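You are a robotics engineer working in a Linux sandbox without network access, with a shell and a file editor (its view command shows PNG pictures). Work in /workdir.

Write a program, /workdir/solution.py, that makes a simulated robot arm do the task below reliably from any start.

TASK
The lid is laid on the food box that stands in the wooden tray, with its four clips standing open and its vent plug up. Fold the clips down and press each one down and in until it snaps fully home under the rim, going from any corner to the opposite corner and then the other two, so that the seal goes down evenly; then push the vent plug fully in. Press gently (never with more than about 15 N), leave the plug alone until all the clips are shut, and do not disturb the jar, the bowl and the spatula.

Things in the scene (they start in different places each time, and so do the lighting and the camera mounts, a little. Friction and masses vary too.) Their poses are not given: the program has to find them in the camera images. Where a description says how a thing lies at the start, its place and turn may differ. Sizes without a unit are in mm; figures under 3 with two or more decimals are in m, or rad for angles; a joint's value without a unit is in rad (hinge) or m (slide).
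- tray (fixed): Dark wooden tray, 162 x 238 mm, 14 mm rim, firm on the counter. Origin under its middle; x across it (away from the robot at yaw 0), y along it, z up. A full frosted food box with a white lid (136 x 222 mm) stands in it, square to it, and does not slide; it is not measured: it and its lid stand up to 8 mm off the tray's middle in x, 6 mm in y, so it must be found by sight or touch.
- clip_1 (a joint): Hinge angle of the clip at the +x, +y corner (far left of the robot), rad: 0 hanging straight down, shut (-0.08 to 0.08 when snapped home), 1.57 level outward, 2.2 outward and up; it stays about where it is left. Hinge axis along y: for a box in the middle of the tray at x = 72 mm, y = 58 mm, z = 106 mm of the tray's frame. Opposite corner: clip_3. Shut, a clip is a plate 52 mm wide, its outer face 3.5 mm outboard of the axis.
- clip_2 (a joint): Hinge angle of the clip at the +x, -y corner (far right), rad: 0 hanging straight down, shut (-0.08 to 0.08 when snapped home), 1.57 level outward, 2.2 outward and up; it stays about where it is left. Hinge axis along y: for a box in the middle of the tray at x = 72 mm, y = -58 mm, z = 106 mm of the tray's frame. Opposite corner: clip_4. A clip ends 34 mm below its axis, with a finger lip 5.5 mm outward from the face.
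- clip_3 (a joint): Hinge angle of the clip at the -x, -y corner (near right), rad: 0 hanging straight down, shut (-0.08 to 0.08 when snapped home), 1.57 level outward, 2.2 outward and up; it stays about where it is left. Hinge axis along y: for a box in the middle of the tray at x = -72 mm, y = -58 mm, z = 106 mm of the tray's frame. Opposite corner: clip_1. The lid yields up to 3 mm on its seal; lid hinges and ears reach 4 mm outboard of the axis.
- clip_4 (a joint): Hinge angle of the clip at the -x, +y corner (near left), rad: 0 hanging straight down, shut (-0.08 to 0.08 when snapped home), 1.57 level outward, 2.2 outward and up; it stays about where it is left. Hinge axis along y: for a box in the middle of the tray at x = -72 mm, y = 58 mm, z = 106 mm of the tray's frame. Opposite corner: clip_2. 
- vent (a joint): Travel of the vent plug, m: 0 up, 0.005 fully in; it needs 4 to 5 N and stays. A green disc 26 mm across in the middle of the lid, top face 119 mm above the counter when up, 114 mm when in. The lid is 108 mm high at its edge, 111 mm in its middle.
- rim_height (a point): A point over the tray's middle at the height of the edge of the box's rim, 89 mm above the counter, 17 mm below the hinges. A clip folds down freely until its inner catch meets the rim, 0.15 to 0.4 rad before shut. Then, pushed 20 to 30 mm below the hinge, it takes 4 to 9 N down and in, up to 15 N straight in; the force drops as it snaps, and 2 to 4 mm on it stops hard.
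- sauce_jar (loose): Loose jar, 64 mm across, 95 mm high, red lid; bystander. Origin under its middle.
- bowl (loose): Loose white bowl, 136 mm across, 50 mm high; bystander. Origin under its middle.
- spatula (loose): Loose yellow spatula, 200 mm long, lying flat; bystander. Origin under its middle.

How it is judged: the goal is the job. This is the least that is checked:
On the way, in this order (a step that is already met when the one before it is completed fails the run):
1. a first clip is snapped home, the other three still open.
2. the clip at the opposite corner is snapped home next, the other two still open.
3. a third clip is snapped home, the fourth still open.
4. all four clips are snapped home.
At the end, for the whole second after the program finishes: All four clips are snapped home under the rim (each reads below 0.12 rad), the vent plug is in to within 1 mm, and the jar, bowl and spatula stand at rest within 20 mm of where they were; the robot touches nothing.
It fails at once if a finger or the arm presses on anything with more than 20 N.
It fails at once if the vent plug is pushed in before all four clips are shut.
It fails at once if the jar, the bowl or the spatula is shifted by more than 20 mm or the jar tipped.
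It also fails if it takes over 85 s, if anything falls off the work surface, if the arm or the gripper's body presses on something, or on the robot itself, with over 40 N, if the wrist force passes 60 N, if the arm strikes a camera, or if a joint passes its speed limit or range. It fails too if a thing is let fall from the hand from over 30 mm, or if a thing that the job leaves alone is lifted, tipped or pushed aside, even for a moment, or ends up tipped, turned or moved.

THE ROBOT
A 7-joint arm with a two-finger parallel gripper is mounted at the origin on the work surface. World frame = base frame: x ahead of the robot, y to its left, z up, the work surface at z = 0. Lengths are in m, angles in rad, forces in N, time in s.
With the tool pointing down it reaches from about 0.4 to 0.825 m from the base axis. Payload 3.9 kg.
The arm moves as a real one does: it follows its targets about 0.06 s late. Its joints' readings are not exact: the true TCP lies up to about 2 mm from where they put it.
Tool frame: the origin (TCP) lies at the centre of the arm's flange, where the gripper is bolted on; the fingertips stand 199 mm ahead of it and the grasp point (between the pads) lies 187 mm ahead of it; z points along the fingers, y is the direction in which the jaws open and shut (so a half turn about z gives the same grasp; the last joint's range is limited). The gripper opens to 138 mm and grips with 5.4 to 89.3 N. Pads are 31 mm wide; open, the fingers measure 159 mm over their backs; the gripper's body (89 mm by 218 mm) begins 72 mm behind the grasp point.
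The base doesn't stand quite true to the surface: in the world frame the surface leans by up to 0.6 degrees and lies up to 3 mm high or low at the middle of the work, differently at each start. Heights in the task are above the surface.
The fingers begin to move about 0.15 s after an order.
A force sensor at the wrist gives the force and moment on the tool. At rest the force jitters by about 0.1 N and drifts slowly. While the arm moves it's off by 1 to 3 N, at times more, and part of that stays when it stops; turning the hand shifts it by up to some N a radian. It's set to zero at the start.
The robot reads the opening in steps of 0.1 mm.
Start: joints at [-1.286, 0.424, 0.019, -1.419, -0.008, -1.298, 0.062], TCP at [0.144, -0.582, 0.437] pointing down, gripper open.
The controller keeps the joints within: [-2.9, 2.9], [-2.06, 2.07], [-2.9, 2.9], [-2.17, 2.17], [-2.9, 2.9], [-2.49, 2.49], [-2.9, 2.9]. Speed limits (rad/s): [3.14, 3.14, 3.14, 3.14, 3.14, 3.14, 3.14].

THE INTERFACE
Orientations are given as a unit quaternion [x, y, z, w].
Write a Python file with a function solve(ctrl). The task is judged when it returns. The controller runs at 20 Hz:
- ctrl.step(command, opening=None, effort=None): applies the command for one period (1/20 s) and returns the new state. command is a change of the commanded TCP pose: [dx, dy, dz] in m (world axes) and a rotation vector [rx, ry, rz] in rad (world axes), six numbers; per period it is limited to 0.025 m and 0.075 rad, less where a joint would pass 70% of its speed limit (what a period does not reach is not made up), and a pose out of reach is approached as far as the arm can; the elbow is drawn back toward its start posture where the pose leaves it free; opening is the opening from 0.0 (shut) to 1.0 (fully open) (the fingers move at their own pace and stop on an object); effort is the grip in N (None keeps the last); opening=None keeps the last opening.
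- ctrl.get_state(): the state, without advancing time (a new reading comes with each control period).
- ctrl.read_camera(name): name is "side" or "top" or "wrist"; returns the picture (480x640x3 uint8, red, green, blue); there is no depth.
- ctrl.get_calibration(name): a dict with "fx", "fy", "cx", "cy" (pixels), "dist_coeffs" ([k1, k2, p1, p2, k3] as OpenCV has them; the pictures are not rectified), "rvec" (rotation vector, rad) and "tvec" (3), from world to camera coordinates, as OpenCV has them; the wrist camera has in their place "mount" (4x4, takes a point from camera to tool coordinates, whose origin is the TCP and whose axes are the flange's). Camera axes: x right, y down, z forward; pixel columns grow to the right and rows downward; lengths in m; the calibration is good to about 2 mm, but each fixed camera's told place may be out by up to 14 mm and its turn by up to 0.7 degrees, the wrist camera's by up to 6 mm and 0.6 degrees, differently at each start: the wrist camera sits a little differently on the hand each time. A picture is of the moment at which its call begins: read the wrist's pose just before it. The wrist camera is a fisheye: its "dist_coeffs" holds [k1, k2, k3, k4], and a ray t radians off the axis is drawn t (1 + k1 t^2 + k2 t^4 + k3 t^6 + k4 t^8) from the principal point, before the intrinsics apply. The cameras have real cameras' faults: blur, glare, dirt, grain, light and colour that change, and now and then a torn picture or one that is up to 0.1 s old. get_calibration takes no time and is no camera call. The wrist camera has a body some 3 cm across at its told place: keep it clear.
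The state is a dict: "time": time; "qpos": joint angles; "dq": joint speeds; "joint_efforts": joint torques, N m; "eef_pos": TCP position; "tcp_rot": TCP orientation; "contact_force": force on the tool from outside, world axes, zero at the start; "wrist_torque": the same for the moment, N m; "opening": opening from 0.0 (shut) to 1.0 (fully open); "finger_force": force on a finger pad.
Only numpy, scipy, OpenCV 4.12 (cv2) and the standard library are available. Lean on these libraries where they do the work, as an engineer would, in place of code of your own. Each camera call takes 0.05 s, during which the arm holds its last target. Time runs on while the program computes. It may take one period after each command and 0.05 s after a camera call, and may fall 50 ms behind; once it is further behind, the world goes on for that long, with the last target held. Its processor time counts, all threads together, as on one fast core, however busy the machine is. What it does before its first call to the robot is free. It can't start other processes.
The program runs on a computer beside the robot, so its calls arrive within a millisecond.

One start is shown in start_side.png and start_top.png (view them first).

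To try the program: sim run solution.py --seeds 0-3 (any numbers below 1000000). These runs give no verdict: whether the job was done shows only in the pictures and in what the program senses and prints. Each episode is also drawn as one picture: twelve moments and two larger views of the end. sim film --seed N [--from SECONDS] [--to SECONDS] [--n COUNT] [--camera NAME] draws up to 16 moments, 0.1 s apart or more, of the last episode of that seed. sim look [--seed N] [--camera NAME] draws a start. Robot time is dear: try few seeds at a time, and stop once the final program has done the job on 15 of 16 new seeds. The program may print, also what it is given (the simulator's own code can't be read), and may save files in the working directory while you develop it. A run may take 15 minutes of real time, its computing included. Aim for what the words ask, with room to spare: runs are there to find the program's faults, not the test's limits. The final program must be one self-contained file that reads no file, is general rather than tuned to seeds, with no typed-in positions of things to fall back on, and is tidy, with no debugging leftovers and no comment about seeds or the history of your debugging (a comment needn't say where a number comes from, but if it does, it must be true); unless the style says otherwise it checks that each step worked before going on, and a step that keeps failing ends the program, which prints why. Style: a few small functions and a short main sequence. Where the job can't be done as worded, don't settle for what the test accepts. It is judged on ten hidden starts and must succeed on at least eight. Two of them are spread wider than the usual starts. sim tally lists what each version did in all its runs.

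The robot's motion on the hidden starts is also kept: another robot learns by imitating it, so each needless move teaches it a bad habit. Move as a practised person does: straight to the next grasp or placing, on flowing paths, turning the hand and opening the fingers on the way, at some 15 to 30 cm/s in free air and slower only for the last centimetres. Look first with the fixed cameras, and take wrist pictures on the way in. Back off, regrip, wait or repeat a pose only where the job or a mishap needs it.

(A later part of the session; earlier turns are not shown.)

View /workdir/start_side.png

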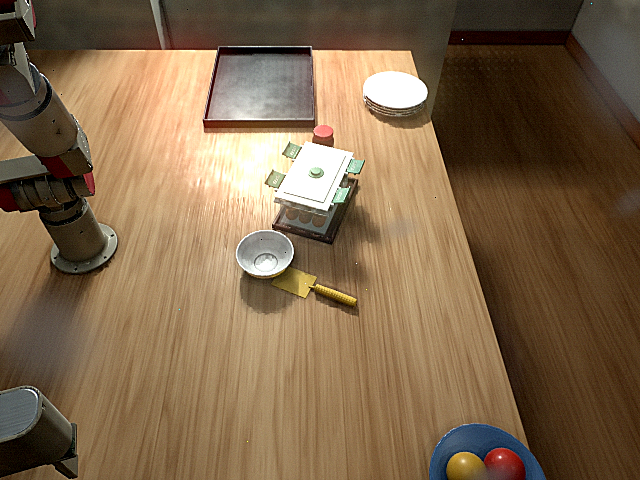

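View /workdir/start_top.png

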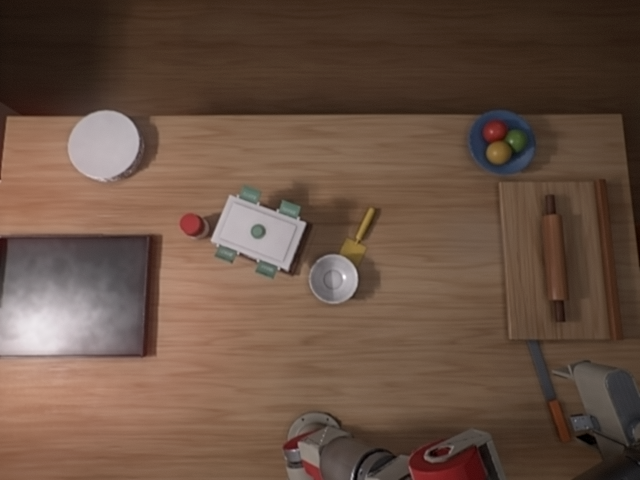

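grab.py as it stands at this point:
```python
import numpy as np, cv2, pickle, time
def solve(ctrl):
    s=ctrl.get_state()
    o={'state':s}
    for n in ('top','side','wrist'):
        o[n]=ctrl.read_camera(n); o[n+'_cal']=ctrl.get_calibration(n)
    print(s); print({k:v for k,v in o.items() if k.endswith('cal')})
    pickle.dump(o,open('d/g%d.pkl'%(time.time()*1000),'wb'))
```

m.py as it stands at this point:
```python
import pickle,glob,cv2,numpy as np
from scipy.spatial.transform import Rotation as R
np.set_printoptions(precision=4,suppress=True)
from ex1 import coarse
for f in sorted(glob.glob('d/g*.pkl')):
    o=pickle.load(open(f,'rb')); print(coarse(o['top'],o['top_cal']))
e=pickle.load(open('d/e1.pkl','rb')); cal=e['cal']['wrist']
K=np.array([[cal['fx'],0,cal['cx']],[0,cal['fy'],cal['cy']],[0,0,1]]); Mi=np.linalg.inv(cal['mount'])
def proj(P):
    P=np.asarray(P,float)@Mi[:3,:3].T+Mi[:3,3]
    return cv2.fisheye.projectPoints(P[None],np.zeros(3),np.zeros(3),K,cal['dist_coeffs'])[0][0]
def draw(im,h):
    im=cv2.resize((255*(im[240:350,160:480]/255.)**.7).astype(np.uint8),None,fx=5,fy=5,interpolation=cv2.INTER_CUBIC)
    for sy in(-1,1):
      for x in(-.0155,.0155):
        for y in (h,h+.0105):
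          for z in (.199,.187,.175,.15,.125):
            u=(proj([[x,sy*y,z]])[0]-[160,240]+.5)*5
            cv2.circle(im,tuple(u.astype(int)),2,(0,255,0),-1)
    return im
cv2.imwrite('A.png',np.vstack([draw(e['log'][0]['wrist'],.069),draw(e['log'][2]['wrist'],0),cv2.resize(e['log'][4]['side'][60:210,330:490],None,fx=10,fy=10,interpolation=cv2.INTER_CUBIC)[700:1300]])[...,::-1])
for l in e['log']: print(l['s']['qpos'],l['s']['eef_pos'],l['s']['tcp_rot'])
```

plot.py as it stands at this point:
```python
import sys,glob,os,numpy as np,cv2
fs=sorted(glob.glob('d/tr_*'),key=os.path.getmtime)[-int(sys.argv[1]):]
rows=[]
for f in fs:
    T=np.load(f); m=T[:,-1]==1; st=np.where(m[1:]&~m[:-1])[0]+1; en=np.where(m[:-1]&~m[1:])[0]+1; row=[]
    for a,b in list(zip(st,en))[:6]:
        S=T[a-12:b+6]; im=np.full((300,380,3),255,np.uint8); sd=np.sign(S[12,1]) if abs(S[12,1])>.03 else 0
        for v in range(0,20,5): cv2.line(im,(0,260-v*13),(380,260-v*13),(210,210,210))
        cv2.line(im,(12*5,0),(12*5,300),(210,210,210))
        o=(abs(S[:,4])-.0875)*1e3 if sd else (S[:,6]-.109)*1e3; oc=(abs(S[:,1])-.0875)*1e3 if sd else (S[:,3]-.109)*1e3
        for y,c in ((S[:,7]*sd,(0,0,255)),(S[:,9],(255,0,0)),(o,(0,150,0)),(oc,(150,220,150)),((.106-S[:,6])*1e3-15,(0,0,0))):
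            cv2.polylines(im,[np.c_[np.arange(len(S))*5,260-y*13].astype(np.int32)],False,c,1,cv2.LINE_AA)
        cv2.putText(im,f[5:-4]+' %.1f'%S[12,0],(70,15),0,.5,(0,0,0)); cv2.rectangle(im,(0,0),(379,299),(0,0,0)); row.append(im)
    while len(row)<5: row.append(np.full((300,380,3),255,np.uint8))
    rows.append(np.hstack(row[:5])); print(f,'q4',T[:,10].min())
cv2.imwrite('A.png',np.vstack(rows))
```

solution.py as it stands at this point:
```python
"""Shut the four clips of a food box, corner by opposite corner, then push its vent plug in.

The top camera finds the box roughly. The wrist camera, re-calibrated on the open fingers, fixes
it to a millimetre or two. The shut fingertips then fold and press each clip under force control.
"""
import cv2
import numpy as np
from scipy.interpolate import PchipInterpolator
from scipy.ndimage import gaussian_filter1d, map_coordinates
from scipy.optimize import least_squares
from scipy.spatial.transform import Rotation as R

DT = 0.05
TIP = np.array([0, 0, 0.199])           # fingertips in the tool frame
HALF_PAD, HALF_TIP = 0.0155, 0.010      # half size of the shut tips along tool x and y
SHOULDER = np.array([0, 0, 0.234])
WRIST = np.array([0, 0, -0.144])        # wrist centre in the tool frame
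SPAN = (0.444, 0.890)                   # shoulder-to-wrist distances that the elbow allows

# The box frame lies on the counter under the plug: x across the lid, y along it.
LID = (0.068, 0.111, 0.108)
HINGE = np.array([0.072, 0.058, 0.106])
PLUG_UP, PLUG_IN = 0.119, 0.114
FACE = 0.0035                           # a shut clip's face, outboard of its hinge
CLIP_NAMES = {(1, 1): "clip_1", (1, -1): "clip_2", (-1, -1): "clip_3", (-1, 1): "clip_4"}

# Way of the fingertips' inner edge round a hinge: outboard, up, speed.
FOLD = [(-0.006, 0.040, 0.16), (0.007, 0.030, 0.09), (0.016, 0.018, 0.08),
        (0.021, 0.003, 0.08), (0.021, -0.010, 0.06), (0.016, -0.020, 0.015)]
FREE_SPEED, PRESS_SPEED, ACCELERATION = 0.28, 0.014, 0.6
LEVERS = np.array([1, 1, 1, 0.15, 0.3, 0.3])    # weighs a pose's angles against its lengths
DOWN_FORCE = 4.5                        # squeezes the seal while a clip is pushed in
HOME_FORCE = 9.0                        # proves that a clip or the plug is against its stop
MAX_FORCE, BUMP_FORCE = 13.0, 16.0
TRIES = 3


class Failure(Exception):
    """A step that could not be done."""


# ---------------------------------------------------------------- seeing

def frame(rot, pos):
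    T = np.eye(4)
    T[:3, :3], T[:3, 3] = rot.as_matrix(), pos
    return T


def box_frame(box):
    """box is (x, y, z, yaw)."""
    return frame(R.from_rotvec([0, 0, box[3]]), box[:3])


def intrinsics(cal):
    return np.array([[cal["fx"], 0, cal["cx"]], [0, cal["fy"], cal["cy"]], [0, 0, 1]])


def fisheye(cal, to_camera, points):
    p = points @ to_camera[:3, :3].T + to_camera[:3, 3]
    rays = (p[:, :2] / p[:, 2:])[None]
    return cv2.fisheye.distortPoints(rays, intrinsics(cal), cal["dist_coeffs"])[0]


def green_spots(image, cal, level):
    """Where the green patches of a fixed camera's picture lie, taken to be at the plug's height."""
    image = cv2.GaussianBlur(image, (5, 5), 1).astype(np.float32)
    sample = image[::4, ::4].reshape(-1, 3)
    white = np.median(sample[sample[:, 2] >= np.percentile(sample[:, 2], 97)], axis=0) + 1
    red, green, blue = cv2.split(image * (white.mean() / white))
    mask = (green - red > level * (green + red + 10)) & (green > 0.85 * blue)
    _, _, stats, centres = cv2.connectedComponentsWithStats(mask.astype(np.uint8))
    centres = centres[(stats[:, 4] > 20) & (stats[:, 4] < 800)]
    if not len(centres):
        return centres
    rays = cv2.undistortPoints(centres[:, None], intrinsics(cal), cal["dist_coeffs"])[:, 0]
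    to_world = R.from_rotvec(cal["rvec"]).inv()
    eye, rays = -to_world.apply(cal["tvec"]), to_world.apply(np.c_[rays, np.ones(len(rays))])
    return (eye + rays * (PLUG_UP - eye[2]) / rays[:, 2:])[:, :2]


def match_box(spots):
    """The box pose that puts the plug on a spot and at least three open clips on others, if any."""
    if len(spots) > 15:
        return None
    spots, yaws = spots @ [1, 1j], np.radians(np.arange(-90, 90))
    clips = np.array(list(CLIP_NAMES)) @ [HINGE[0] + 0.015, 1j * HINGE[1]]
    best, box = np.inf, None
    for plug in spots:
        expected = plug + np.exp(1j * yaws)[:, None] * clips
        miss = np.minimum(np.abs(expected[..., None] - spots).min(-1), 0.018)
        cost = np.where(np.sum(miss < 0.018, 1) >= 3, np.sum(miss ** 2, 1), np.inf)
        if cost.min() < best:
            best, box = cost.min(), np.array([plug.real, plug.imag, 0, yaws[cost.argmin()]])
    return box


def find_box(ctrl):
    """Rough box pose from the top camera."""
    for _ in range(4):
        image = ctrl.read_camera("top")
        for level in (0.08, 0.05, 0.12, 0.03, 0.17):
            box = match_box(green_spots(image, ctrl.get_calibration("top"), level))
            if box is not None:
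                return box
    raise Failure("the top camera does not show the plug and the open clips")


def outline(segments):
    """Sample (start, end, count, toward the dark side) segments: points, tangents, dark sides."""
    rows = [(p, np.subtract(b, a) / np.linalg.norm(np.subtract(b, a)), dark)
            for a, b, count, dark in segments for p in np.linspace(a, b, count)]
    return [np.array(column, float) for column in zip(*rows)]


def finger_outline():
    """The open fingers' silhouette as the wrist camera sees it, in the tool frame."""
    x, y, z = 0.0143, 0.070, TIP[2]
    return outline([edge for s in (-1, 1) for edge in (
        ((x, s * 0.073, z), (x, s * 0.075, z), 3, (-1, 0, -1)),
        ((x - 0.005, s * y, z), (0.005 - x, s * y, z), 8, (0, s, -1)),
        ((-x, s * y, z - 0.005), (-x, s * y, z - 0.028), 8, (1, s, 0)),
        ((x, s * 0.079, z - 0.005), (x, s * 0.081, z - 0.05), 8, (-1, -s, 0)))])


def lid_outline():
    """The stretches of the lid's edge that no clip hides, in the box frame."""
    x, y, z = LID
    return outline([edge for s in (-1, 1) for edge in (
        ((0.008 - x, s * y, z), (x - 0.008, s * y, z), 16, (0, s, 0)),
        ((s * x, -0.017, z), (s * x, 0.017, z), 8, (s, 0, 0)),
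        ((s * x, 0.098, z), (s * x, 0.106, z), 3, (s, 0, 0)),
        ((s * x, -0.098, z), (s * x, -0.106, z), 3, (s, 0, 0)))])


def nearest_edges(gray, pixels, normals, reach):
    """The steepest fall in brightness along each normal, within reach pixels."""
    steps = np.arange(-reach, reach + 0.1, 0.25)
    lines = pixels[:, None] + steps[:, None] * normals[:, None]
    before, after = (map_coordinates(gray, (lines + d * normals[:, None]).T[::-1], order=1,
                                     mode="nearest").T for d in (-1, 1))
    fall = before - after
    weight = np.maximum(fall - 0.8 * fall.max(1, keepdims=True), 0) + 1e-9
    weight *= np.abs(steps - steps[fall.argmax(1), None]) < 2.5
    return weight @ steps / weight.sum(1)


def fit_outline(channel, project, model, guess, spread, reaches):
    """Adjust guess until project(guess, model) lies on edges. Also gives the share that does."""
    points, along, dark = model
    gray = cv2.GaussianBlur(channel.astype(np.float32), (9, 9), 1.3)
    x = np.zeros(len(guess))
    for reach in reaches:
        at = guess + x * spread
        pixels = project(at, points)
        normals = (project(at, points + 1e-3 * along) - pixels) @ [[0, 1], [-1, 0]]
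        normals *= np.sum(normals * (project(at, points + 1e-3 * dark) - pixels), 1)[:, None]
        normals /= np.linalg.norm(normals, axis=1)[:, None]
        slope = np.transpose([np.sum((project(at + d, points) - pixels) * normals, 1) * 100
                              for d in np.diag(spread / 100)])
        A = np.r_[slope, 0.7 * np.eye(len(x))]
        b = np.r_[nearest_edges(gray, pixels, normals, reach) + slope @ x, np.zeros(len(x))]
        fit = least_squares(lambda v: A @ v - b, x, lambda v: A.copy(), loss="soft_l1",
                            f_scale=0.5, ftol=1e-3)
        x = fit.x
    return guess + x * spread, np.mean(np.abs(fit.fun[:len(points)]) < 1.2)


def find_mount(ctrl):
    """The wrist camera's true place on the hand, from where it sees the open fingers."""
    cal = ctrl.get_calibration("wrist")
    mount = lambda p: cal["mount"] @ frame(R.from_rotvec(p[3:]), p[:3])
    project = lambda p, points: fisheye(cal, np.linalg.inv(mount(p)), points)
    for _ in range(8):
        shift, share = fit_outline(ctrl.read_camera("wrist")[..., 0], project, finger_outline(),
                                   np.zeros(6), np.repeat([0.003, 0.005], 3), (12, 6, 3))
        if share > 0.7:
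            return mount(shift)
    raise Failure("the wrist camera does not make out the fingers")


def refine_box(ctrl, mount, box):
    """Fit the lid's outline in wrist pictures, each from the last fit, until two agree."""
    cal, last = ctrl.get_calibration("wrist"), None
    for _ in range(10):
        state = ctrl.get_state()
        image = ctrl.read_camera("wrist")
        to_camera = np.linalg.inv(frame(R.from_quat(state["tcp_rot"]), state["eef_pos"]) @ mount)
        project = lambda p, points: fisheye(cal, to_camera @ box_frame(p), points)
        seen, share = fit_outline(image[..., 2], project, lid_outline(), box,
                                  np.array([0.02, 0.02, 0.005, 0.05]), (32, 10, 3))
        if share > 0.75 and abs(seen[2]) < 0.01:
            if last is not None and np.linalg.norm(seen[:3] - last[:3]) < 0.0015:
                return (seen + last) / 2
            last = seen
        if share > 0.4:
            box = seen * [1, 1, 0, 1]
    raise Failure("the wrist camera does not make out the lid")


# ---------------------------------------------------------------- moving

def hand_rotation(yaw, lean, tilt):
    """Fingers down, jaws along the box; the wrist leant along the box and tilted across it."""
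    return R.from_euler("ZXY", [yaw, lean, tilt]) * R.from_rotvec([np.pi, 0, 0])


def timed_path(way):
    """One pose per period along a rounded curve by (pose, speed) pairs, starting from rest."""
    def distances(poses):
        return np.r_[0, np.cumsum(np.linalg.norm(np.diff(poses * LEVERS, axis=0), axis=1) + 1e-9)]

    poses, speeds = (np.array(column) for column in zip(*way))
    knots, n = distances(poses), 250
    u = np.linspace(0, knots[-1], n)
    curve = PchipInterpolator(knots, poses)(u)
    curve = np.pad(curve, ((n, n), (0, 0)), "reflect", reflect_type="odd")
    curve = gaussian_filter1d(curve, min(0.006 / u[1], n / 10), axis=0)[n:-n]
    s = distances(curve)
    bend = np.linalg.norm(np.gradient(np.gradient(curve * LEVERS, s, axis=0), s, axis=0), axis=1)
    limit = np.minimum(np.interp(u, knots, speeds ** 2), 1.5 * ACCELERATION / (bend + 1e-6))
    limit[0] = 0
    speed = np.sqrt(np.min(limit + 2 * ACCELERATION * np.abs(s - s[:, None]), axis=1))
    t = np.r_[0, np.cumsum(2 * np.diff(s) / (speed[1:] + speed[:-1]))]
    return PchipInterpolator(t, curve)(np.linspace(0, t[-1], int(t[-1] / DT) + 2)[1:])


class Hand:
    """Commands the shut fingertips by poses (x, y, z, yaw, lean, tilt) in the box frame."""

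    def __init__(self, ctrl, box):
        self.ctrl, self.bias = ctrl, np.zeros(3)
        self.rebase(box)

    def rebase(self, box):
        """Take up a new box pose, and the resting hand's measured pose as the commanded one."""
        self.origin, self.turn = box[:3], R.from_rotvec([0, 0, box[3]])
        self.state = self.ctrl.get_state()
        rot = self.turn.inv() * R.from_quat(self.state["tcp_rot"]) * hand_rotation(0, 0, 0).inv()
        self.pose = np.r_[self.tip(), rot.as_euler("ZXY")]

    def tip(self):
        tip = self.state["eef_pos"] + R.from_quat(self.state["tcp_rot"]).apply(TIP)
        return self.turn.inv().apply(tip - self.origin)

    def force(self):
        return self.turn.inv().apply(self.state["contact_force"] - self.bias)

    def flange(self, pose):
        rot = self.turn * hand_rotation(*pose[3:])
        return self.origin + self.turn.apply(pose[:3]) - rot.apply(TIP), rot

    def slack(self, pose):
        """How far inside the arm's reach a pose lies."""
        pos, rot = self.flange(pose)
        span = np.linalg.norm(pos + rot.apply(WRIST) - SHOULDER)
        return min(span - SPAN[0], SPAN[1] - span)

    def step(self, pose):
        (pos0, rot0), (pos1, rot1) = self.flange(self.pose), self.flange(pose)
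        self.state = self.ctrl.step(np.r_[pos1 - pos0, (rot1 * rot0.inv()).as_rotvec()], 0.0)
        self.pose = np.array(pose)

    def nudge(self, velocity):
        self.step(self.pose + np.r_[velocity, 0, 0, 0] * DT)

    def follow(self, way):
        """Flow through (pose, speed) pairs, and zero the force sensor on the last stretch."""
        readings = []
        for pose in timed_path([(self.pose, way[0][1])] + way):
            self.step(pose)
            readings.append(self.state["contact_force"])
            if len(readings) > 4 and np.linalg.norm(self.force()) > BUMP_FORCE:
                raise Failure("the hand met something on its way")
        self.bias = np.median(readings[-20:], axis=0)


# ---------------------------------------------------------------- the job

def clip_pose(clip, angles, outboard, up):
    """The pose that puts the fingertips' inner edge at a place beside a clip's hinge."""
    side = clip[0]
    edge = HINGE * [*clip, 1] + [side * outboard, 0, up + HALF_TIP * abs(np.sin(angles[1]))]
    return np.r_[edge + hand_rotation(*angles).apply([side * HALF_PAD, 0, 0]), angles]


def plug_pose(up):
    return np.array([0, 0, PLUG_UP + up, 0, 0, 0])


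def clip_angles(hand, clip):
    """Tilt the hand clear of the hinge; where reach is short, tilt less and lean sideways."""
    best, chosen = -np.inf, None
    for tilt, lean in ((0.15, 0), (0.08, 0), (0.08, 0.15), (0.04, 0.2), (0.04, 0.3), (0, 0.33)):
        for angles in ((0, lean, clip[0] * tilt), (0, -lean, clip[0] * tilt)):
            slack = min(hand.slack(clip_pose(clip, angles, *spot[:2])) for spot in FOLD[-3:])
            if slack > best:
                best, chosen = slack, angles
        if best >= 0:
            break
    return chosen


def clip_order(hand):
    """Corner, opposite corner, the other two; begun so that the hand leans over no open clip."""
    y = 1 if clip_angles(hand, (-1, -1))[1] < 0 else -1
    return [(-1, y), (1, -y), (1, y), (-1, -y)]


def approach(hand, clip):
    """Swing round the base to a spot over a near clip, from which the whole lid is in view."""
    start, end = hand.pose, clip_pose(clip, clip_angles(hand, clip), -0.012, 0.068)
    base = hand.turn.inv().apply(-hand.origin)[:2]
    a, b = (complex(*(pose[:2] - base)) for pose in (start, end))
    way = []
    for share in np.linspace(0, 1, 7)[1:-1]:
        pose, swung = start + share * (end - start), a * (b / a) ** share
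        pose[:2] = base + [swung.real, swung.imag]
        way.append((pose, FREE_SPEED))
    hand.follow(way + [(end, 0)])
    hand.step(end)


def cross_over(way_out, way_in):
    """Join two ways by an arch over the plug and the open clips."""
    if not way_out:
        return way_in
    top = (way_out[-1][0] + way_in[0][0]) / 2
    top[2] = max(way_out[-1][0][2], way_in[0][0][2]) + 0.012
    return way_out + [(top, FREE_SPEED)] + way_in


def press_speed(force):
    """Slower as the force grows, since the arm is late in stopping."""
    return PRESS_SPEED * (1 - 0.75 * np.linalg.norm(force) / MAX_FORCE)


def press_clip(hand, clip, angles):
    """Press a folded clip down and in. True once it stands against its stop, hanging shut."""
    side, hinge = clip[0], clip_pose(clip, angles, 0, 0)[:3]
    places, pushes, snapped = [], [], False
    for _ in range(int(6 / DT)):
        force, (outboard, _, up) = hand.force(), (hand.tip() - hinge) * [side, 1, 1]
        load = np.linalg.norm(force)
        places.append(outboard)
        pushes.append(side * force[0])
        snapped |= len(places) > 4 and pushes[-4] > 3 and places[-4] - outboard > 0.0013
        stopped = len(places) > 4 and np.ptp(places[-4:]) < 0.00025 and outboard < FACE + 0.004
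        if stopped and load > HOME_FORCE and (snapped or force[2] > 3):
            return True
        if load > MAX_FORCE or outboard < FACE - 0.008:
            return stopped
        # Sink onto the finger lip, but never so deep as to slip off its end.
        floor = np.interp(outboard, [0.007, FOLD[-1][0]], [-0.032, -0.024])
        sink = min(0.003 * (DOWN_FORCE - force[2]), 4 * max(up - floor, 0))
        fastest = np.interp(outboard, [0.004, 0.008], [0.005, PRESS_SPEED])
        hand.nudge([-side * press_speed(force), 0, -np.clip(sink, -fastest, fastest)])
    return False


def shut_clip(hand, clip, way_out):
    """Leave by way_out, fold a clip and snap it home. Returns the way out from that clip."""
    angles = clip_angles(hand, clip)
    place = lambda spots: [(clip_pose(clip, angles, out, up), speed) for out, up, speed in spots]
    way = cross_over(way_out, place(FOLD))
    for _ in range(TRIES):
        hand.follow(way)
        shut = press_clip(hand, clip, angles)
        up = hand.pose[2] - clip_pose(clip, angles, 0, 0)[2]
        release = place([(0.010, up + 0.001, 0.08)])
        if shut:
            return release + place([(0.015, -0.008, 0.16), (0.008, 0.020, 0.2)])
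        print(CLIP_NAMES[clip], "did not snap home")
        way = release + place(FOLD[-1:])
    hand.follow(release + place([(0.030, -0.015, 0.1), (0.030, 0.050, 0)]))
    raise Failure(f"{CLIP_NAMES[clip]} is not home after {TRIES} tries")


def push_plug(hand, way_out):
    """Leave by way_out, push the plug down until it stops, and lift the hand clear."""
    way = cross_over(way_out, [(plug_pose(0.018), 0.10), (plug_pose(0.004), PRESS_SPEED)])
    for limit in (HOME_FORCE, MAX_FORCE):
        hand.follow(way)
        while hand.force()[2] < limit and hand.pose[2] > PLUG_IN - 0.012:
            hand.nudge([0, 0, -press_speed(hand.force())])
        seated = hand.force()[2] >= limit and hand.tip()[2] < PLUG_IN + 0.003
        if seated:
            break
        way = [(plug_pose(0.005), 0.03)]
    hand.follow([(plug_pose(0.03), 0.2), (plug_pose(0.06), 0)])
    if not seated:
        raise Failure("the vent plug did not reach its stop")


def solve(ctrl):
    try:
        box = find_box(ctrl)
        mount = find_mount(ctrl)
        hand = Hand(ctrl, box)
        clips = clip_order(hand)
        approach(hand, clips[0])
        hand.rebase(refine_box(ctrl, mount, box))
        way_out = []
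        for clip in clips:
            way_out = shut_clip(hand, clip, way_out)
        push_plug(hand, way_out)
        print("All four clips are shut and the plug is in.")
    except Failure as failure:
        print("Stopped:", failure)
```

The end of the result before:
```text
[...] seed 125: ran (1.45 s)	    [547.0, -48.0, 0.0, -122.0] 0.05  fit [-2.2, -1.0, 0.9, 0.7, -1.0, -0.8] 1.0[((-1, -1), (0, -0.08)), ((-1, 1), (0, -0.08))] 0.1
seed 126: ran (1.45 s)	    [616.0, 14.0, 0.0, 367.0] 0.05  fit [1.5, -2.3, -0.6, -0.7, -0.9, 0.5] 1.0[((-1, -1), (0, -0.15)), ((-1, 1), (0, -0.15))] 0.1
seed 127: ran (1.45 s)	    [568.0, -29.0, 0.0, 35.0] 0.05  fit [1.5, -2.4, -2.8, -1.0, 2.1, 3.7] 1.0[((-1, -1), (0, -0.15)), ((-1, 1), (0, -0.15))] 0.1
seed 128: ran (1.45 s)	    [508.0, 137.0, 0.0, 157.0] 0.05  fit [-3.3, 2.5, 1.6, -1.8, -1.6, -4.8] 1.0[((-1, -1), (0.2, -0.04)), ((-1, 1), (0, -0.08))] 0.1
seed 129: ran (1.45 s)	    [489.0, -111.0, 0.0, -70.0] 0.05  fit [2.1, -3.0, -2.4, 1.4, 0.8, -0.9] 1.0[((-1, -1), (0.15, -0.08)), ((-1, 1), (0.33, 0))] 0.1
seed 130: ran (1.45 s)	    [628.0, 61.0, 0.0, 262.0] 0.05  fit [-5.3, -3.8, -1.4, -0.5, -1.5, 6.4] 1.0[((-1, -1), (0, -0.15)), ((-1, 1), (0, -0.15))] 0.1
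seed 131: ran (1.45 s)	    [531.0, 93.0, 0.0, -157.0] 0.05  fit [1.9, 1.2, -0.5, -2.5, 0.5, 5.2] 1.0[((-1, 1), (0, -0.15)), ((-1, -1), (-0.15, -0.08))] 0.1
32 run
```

```bash
cd /workdir; sim run grab.py --seeds 102,103,123 >/dev/null; cat > m.py <<'E'
import pickle,glob,cv2,numpy as np
L=[];M=[]
for f in sorted(glob.glob('d/g*.pkl'))[-3:]:
    o=pickle.load(open(f,'rb')); L.append(o['top'])
    im=cv2.GaussianBlur(o['top'],(5,5),1).astype(np.float32)
    s=im[::4,::4].reshape(-1,3);w=np.median(s[s[:,2]>=np.percentile(s[:,2],97)],0);print(w)
    r,g,b=cv2.split(im*(w.mean()/w).astype(np.float32));M.append(cv2.applyColorMap(np.clip(128+(g-r)/(g+r+10)*600,0,255).astype(np.uint8),cv2.COLORMAP_JET)[...,::-1])
cv2.imwrite('A.png',np.vstack([np.hstack(L),np.hstack(M)])[...,::-1])
E
python3 m.py
```

View /workdir/A.png

```text
[242. 235. 198.]
[148. 147. 132.]
[164. 177. 178.]
```

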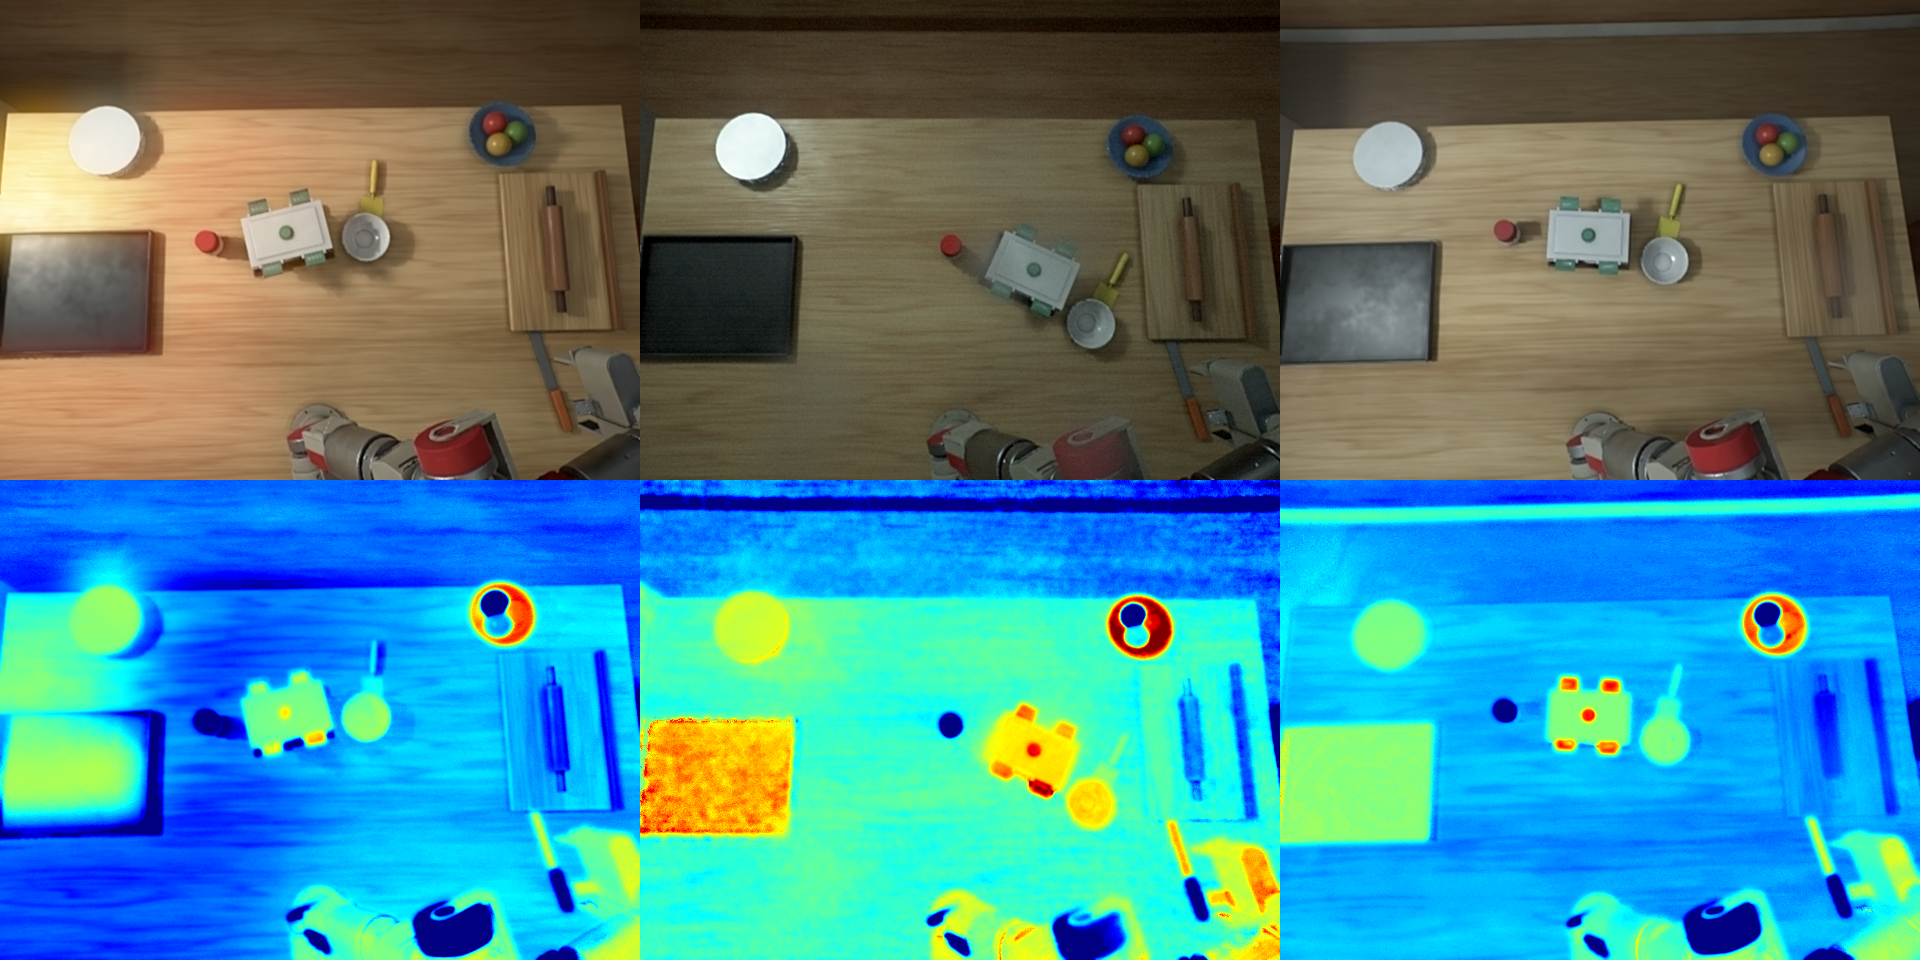

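```bash
cd /workdir; python3 - <<'E'
s=open('solution.py').read()
a=s.index("def green_spots");b=s.index("def outline(")
s=s[:a]+s[b:]
b=s.index("def nearest_edges")
s=s[:b]+'''def plan_view(ctrl):
    """The top picture laid flat at lid height over the arm's reach: (lightness, greenness)."""
    cal = ctrl.get_calibration("top")
    rot = R.from_rotvec(cal["rvec"]).as_matrix()
    to_camera = np.c_[rot[:, :2] * PLAN_CELL, rot @ [*PLAN_CORNER, LID[2]] + cal["tvec"]]
    maps = cv2.initUndistortRectifyMap(intrinsics(cal), cal["dist_coeffs"],
                                       np.linalg.inv(to_camera), np.eye(3), PLAN_SIZE, cv2.CV_32FC1)
    plan = cv2.remap(ctrl.read_camera("top"), *maps, cv2.INTER_LINEAR).astype(np.float32)
    red, green, blue = cv2.split(np.log(cv2.GaussianBlur(plan, (5, 5), 1) + 10))
    return blue, green - red


def plug_candidates(light, green):
    """The few places that are most clearly both darker and greener than their surroundings."""
    def excess(plan):
        return np.maximum(cv2.GaussianBlur(plan, (0, 0), 2) - cv2.GaussianBlur(plan, (0, 0), 7), 0)

    response = excess(-light) * excess(green)
    rows, columns = np.nonzero((response == cv2.dilate(response, np.ones((9, 9)))) & (response > 0))
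    best = np.argsort(-response[rows, columns])[:12]
    return PLAN_CORNER + PLAN_CELL * np.c_[columns, rows][best]


def box_likeness(light, green, centre, yaws):
    """For each yaw, up to 1: is there a light lid with green clips round this centre?"""
    def read(plan, points):
        at = np.exp(1j * yaws)[:, None] * (points[:, :2] @ [1, 1j]) + complex(*(centre - PLAN_CORNER))
        return map_coordinates(plan, np.array([at.imag, at.real]) / PLAN_CELL, order=1)

    edge, _, out = lid_outline()
    lid = read(light, edge - 0.006 * out) - read(light, edge + 0.006 * out)
    clips = np.array(list(CLIP_NAMES)) * (HINGE[:2] + [0.014, 0])
    clips = np.hstack([read(green, clips) - read(green, clips + [0, y]) for y in (-0.04, 0.04)])
    return (np.tanh(lid / 0.2).mean(1) + np.tanh(clips / 0.15).mean(1)) / 2


def find_box(ctrl):
    """Rough box pose from the top camera."""
    yaws = np.radians(np.arange(-90, 90, 2))
    for _ in range(6):
        light, green = plan_view(ctrl)
        centres = plug_candidates(light, green)
        scores = np.array([box_likeness(light, green, centre, yaws) for centre in centres])
        if np.max(scores, initial=0) > 0.45:
            i, j = np.unravel_index(scores.argmax(), scores.shape)
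            return np.r_[centres[i], 0, yaws[j]]
    raise Failure("the top camera does not show the lid with its open clips")


'''+s[b:]
s=s.replace("# Way of the fingertips","PLAN_CORNER, PLAN_CELL, PLAN_SIZE = np.array([0.24, -0.54]), 0.003, (240, 360)\n\n# Way of the fingertips")
open('solution.py','w').write(s)
E
cat > t4.py <<'E'
from solution import *
import pickle,glob,time
rng=np.random.default_rng(0)
D=[]
for f in sorted(glob.glob('d/[gk]*.pkl')):
    o=pickle.load(open(f,'rb'));D.append((o['top'],o.get('cal') or o['top_cal'],o.get('b')))
D.append((cv2.imread('start_top.png')[...,::-1].copy(),D[0][1],None))
class C:
    def __init__(s,i,c): s.i,s.c=i,c
    def get_calibration(s,n): return s.c
    def read_camera(s,n): return s.i
yaws=np.radians(np.arange(-90,90,2))
for im,cal,b0 in D:
    t=time.time();b=find_box(C(im,cal));t=time.time()-t
    l,g=plan_view(C(im,cal));c=plug_candidates(l,g);sc=np.array([box_likeness(l,g,x,yaws).max() for x in c])
    bad=0
    for k in range(10):
        i=np.clip(im*rng.uniform(.5,1.4)*rng.uniform(.85,1.15,3)+rng.uniform(0,25)+rng.normal(0,rng.uniform(0,6),im.shape),0,255).astype(np.uint8)
        try: bad+=100*(np.abs((find_box(C(i,cal))-b)*[1,1,1,.1]).max()>.008)
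        except Failure: bad+=1
    print(np.round(b*1e3),None if b0 is None else np.round((b-b0)*1e3),'rank',sc.argmax(),np.sort(sc)[::-1][:2].round(2),'bad',bad,'%.3f'%t)
E
python3 t4.py
```

```text
[ 615.  -12.    0. -140.] None rank 0 [0.82 0.28] bad 0 0.030
[ 609.  -69.    0. -244.] None rank 1 [0.93 0.33] bad 0 0.025
[621. -15.   0. -35.] None rank 0 [0.77 0.27] bad 0 0.023
[ 552.   36.    0. -698.] None rank 0 [0.95 0.3 ] bad 0 0.025
[ 519. -108.    0.  384.] None rank 0 [0.99 0.33] bad 100 0.025
[498.  15.   0.  35.] None rank 0 [0.95 0.37] bad 0 0.023
[ 543.  -42.    0. -105.] None rank 1 [0.95 0.31] bad 0 0.024
[ 603.   75.    0. -140.] None rank 1 [0.97 0.27] bad 0 0.024
[543. 102.   0. 244.] None rank 1 [0.97 0.28] bad 0 0.023
[ 465. -192.    0. -419.] None rank 5 [0.88 0.31] bad 0 0.022
[573.  18.   0. -70.] None rank 0 [0.95 0.34] bad 100 0.024
[558.  33.   0. 105.] [ 1. -6.  0. 17.] rank 1 [0.95 0.34] bad 0 0.023
[ 555.  -93.    0. -279.] [ 2. -4.  0.  0.] rank 0 [0.99 0.28] bad 0 0.023
[573.  18.   0. -70.] [-1. -5.  0.  0.] rank 0 [0.95 0.34] bad 0 0.024
[600. -33.   0. 140.] [ 0. -3.  0.  0.] rank 1 [0.99 0.27] bad 0 0.025
[624. -30.   0. 349.] [-2. -4.  0. 17.] rank 0 [0.99 0.28] bad 0 0.024
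[525.  -6.   0. -35.] [-3. -2.  0. 17.] rank 1 [0.99 0.24] bad 0 0.023
[ 540.    9.    0. -140.] [ 2. -4.  0. 17.] rank 0 [0.99 0.27] bad 0 0.023
[612. -21.   0.  35.] [-1. -5.  0.  0.] rank 1 [0.96 0.29] bad 0 0.023
[576. -27.   0. -70.] [-1. -3.  0. 17.] rank 0 [0.99 0.33] bad 0 0.024
[ 492. -108.    0.   70.] [ 0. -2.  0.  0.] rank 0 [0.99 0.29] bad 0 0.023
[ 525.  -33.    0. -175.] [  2.  -9.   0. -17.] rank 0 [0.91 0.29] bad 100 0.023
[543.  93.   0. -70.] [ 0. -6.  0.  0.] rank 1 [0.96 0.33] bad 100 0.024
[ 603. -102.    0. -209.] [ 1. -7.  0. 17.] rank 0 [0.96 0.29] bad 0 0.023
[ 606.  -99.    0. -244.] [-1. -8.  0.  0.] rank 0 [0.95 0.26] bad 0 0.024
[576. -63.   0. 175.] [ 1. -3.  0.  0.] rank 0 [0.98 0.26] bad 0 0.023
[ 525. -108.    0.  -35.] [ 2. -9.  0.  0.] rank 1 [0.86 0.33] bad 100 0.023
[534.  27.   0. 559.] [-3. -1.  0.  0.] rank 0 [0.96 0.28] bad 0 0.022
[594.  36.   0. 175.] [ 0. -4.  0.  0.] rank 0 [0.96 0.26] bad 0 0.023
[615. -36.   0. 314.] [  3.  -7.   0. -17.] rank 0 [0.92 0.34] bad 0 0.024
[558. -72.   0.  35.] [ 2. -6.  0.  0.] rank 0 [0.97 0.29] bad 200 0.024
[495. -72.   0. 140.] [ 0. -8.  0. 17.] rank 0 [0.92 0.3 ] bad 0 0.023
[612.  42.   0. -70.] [-1. -4.  0. 17.] rank 1 [0.96 0.26] bad 0 0.025
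[ 546.  -54.    0. -105.] [-1. -6.  0. 17.] rank 0 [0.95 0.28] bad 0 0.024
[627. 171.   0.  35.] [-2. -3.  0.  0.] rank 1 [0.97 0.3 ] bad 0 0.024
[618.   9.   0. 384.] [ 2. -5.  0. 17.] rank 1 [0.98 0.28] bad 0 0.024
[564. -30.   0.  35.] [-4. -1.  0.  0.] rank 1 [0.97 0.31] bad 0 0.024
[ 492. -120.    0.  -70.] [ 3. -9.  0.  0.] rank 0 [0.83 0.29] bad 0 0.025
[510. 129.   0. 175.] [ 2. -8.  0. 17.] rank 0 [0.86 0.29] bad 0 0.024
[630.  54.   0. 244.] [  2.  -7.   0. -17.] rank 0 [0.91 0.36] bad 0 0.024
[ 531.   87.    0. -140.] [-0. -6.  0. 17.] rank 0 [0.94 0.36] bad 0 0.046
[ 552.  177.    0. -314.] None rank 1 [0.97 0.29] bad 0 0.038
```

```bash
cd /workdir; sed -i 's/response = excess(-light) \* excess(green)/response = np.sqrt(excess(-light)) * excess(green)/; s/\[:12\]/[:20]/; s/initial=0) > 0.45/initial=0) > 0.5/' solution.py; python3 t4.py | cut -c1-90 | awk 'NR>8&&NR<24'
cat solution.py hook.py > dev.py; sim run dev.py --seeds 103,121,123,129,131 | grep -v -e drawn;  python3 plot.py 5
```

View /workdir/A.png

```text
[543. 105.   0. 209.] None rank 1 [0.96 0.35] bad 0 0.038
[ 465. -192.    0. -419.] None rank 5 [0.88 0.3 ] bad 0 0.034
[573.  21.   0. -70.] None rank 0 [0.99 0.36] bad 0 0.034
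[558.  36.   0. 105.] [ 1. -3.  0. 17.] rank 1 [0.99 0.34] bad 0 0.034
[ 555.  -90.    0. -279.] [ 2. -1.  0.  0.] rank 0 [0.99 0.28] bad 0 0.040
[573.  21.   0. -70.] [-1. -2.  0.  0.] rank 0 [0.98 0.37] bad 0 0.036
[603. -30.   0. 140.] [ 3. -0.  0.  0.] rank 0 [0.99 0.27] bad 0 0.034
[624. -27.   0. 349.] [-2. -1.  0. 17.] rank 0 [0.99 0.32] bad 0 0.034
[528.  -6.   0. -35.] [ 0. -2.  0. 17.] rank 0 [0.99 0.32] bad 0 0.035
[ 540.    9.    0. -140.] [ 2. -4.  0. 17.] rank 0 [0.99 0.3 ] bad 0 0.035
[612. -18.   0.  35.] [-1. -2.  0.  0.] rank 0 [0.98 0.29] bad 0 0.035
[579. -27.   0. -70.] [ 2. -3.  0. 17.] rank 0 [0.99 0.3 ] bad 0 0.035
[ 492. -108.    0.   70.] [ 0. -2.  0.  0.] rank 1 [0.99 0.31] bad 0 0.036
[ 525.  -27.    0. -140.] [ 2. -3.  0. 17.] rank 0 [0.99 0.31] bad 100 0.034
[543.  96.   0. -70.] [ 0. -3.  0.  0.] rank 1 [0.99 0.33] bad 0 0.034
seed 103: ran (23.35 s)
  peaks (forces smoothed over 0.04 s; joint_speed as a share of its limit): {'wrist_N': 10.2, 'joint_speed': 0.28}
  printed:
      top [543.0, 105.0, 0.0, 209.0]
      fit [-2.7, -3.6, -0.8, 0.8, -2.4, -1.4] 1.0
      fit [544.0, 78.8, -2.3, 209.4] 1.0
      fit [544.0, 78.8, -2.3, 209.2] 1.0
    (-1, -1) (0, 0, -0.15) True stop [  1.5  -0.6 -30.5] [-7.9  1.8  5.6] bias [ 0.3  0.1 -0.3]
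    (1, 1) (0, 0, 0.15) True stop [  1.   -0.7 -29.4] [8.3 0.1 4. ] bias [-0.1  0.3 -0.7]
    (1, -1) (0, 0, 0.15) True stop [  3.1   0.6 -29.5] [ 8.1 -1.   4. ] bias [-0.   0.3 -0.4]
    (-1, 1) (0, 0, -0.08) True stop [  3.8  -0.4 -28.6] [-8.  -0.1  5.2] bias [-0.4  0.5 -0.5]
    All four clips are shut and the plug is in.
    plug z 114.3 maxF press 11.4 free 5.8 yerr 7.4 at [19.6 -3.   5.  -0.5] q4 -2.143 gaps [3.8]
seed 121: ran (22.8 s)
  peaks (forces smoothed over 0.04 s; joint_speed as a share of its limit): {'wrist_N': 10.99, 'joint_speed': 0.24}
  printed:
      top [495.0, -69.0, 0.0, 140.0]
      fit [-3.9, 1.4, 3.2, -1.2, -0.6, 3.6] 1.0
      fit [509.9, -55.5, 0.6, 120.4] 1.0
      fit [509.7, -55.6, 0.7, 119.9] 1.0
    (-1, -1) (0, 0, -0.08) True stop [  1.2  -0.3 -31.6] [-6.8  3.4  5. ] bias [-0.2 -0.8 -0.3]
    (1, 1) (0, 0, 0.15) True stop [  2.3  -1.1 -29.5] [8.3 0.6 4. ] bias [ 0.4 -0.3 -0.5]
    (1, -1) (0, 0, 0.15) True stop [  3.7  -0.5 -29.9] [8.4 0.8 4. ] bias [ 0.6 -0.4 -0.7]
    (-1, 1) (0, 0.2, -0.04) True stop [  3.5  -0.8 -28.7] [-7.6  0.6  4.9] bias [ 0.1 -0.3 -0.3]
    All four clips are shut and the plug is in.
    plug z 113.7 maxF press 12.1 free 5.7 yerr 6.6 at [18.7 -5.5  1.2  0.1] q4 -2.133 gaps [3.]
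seed 123: ran (22.3 s)
  peaks (forces smoothed over 0.04 s; joint_speed as a share of its limit): {'wrist_N': 11.12, 'joint_speed': 0.33}
  printed:
      top [465.0, -192.0, 0.0, -419.0]
      fit [0.7, -2.6, 2.0, 0.1, -1.4, 3.2] 0.98
      fit [462.3, -207.3, 3.0, -445.7] 1.0
      fit [462.3, -207.3, 3.1, -446.2] 0.97
    (-1, -1) (0, 0.2, -0.04) True stop [  2.4   0.5 -31.5] [-8.3  1.1  5. ] bias [-0.6 -0.6 -0.1]
    (1, 1) (0, 0, 0.15) True stop [  0.5  -1.4 -31.2] [8.2 0.2 3.9] bias [ 0.2  0.  -0.6]
    (1, -1) (0, 0, 0.15) True stop [  2.5  -1.1 -30.8] [ 8.5 -0.5  3.8] bias [ 0.1 -0.2 -0.6]
    (-1, 1) (0, -0.2, -0.04) True stop [  4.5  -1.5 -28.8] [-7.9 -0.3  4.7] bias [-0.3 -0.1 -0.4]
    All four clips are shut and the plug is in.
    plug z 113.2 maxF press 12.4 free 11.0 yerr 6.4 at [  6.1  -4.6 -10.   -0.8] q4 -2.124 gaps [2.5]
seed 129: ran (22.8 s)
  peaks (forces smoothed over 0.04 s; joint_speed as a share of its limit): {'wrist_N': 10.24, 'joint_speed': 0.33}
  printed:
      top [492.0, -117.0, 0.0, -70.0]
      fit [2.1, -3.0, -2.4, 1.4, 0.8, -0.9] 1.0
      fit [496.0, -113.0, 1.7, -86.9] 1.0
      fit [496.0, -113.1, 1.6, -86.4] 1.0
    (-1, -1) (0, 0.15, -0.08) True stop [  2.4  -1.  -31.6] [-8.1  2.2  4.7] bias [0.3 0.5 0.6]
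    (1, 1) (0, 0, 0.15) True stop [  0.8  -1.1 -29.8] [ 8.4 -0.4  3.9] bias [ 0.9  0.7 -0. ]
    (1, -1) (0, 0, 0.15) True stop [  2.3  -1.1 -30.4] [ 8.4 -1.1  4. ] bias [0.7 0.6 0.3]
    (-1, 1) (0, 0.33, 0) True stop [  4.2  -0.1 -29. ] [-7.9 -0.5  5.3] bias [0.3 0.7 0.6]
    All four clips are shut and the plug is in.
    plug z 113.6 maxF press 10.3 free 4.4 yerr 6.5 at [18.4  0.7 -0.3 -4.3] q4 -2.105 gaps [2.8]
seed 131: ran (24.15 s)
  peaks (forces smoothed over 0.04 s; joint_speed as a share of its limit): {'wrist_N': 11.23, 'joint_speed': 0.29}
  printed:
      top [531.0, 87.0, 0.0, -140.0]
      fit [1.9, 1.2, -0.5, -2.5, 0.5, 5.2] 1.0
      fit [541.0, 96.6, -0.3, -173.2] 1.0
      fit [541.0, 96.6, -0.3, -174.5] 1.0
    (-1, 1) (0, 0, -0.15) True stop [  3.2   0.4 -30.4] [-9.1 -1.7  7.4] bias [ 0.5  0.3 -0.2]
    (1, -1) (0, 0, 0.15) True stop [  3.7   0.6 -30.3] [8.2 1.7 3.9] bias [ 0.5  0.4 -0.7]
    (1, 1) (0, 0, 0.15) True stop [  1.3   1.1 -30.8] [7.8 2.6 3.9] bias [ 0.4  0.2 -0.8]
    (-1, -1) (0, 0, -0.08) True stop [  1.    0.4 -30.7] [-8.3  1.   7.1] bias [ 0.3  0.3 -0.3]
    All four clips are shut and the plug is in.
    plug z 113.8 maxF press 12.2 free 5.8 yerr 6.7 at [16.2  5.7  1.  -0.5] q4 -2.114 gaps [4.35]
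5 run
d/tr_464_-192.npy q4 -2.1238255883611834
d/tr_492_-117.npy q4 -2.105283421977718
d/tr_495_-69.npy q4 -2.133164265768541
d/tr_542_104.npy q4 -2.143088638151486
d/tr_530_86.npy q4 -2.1144542153026964
```

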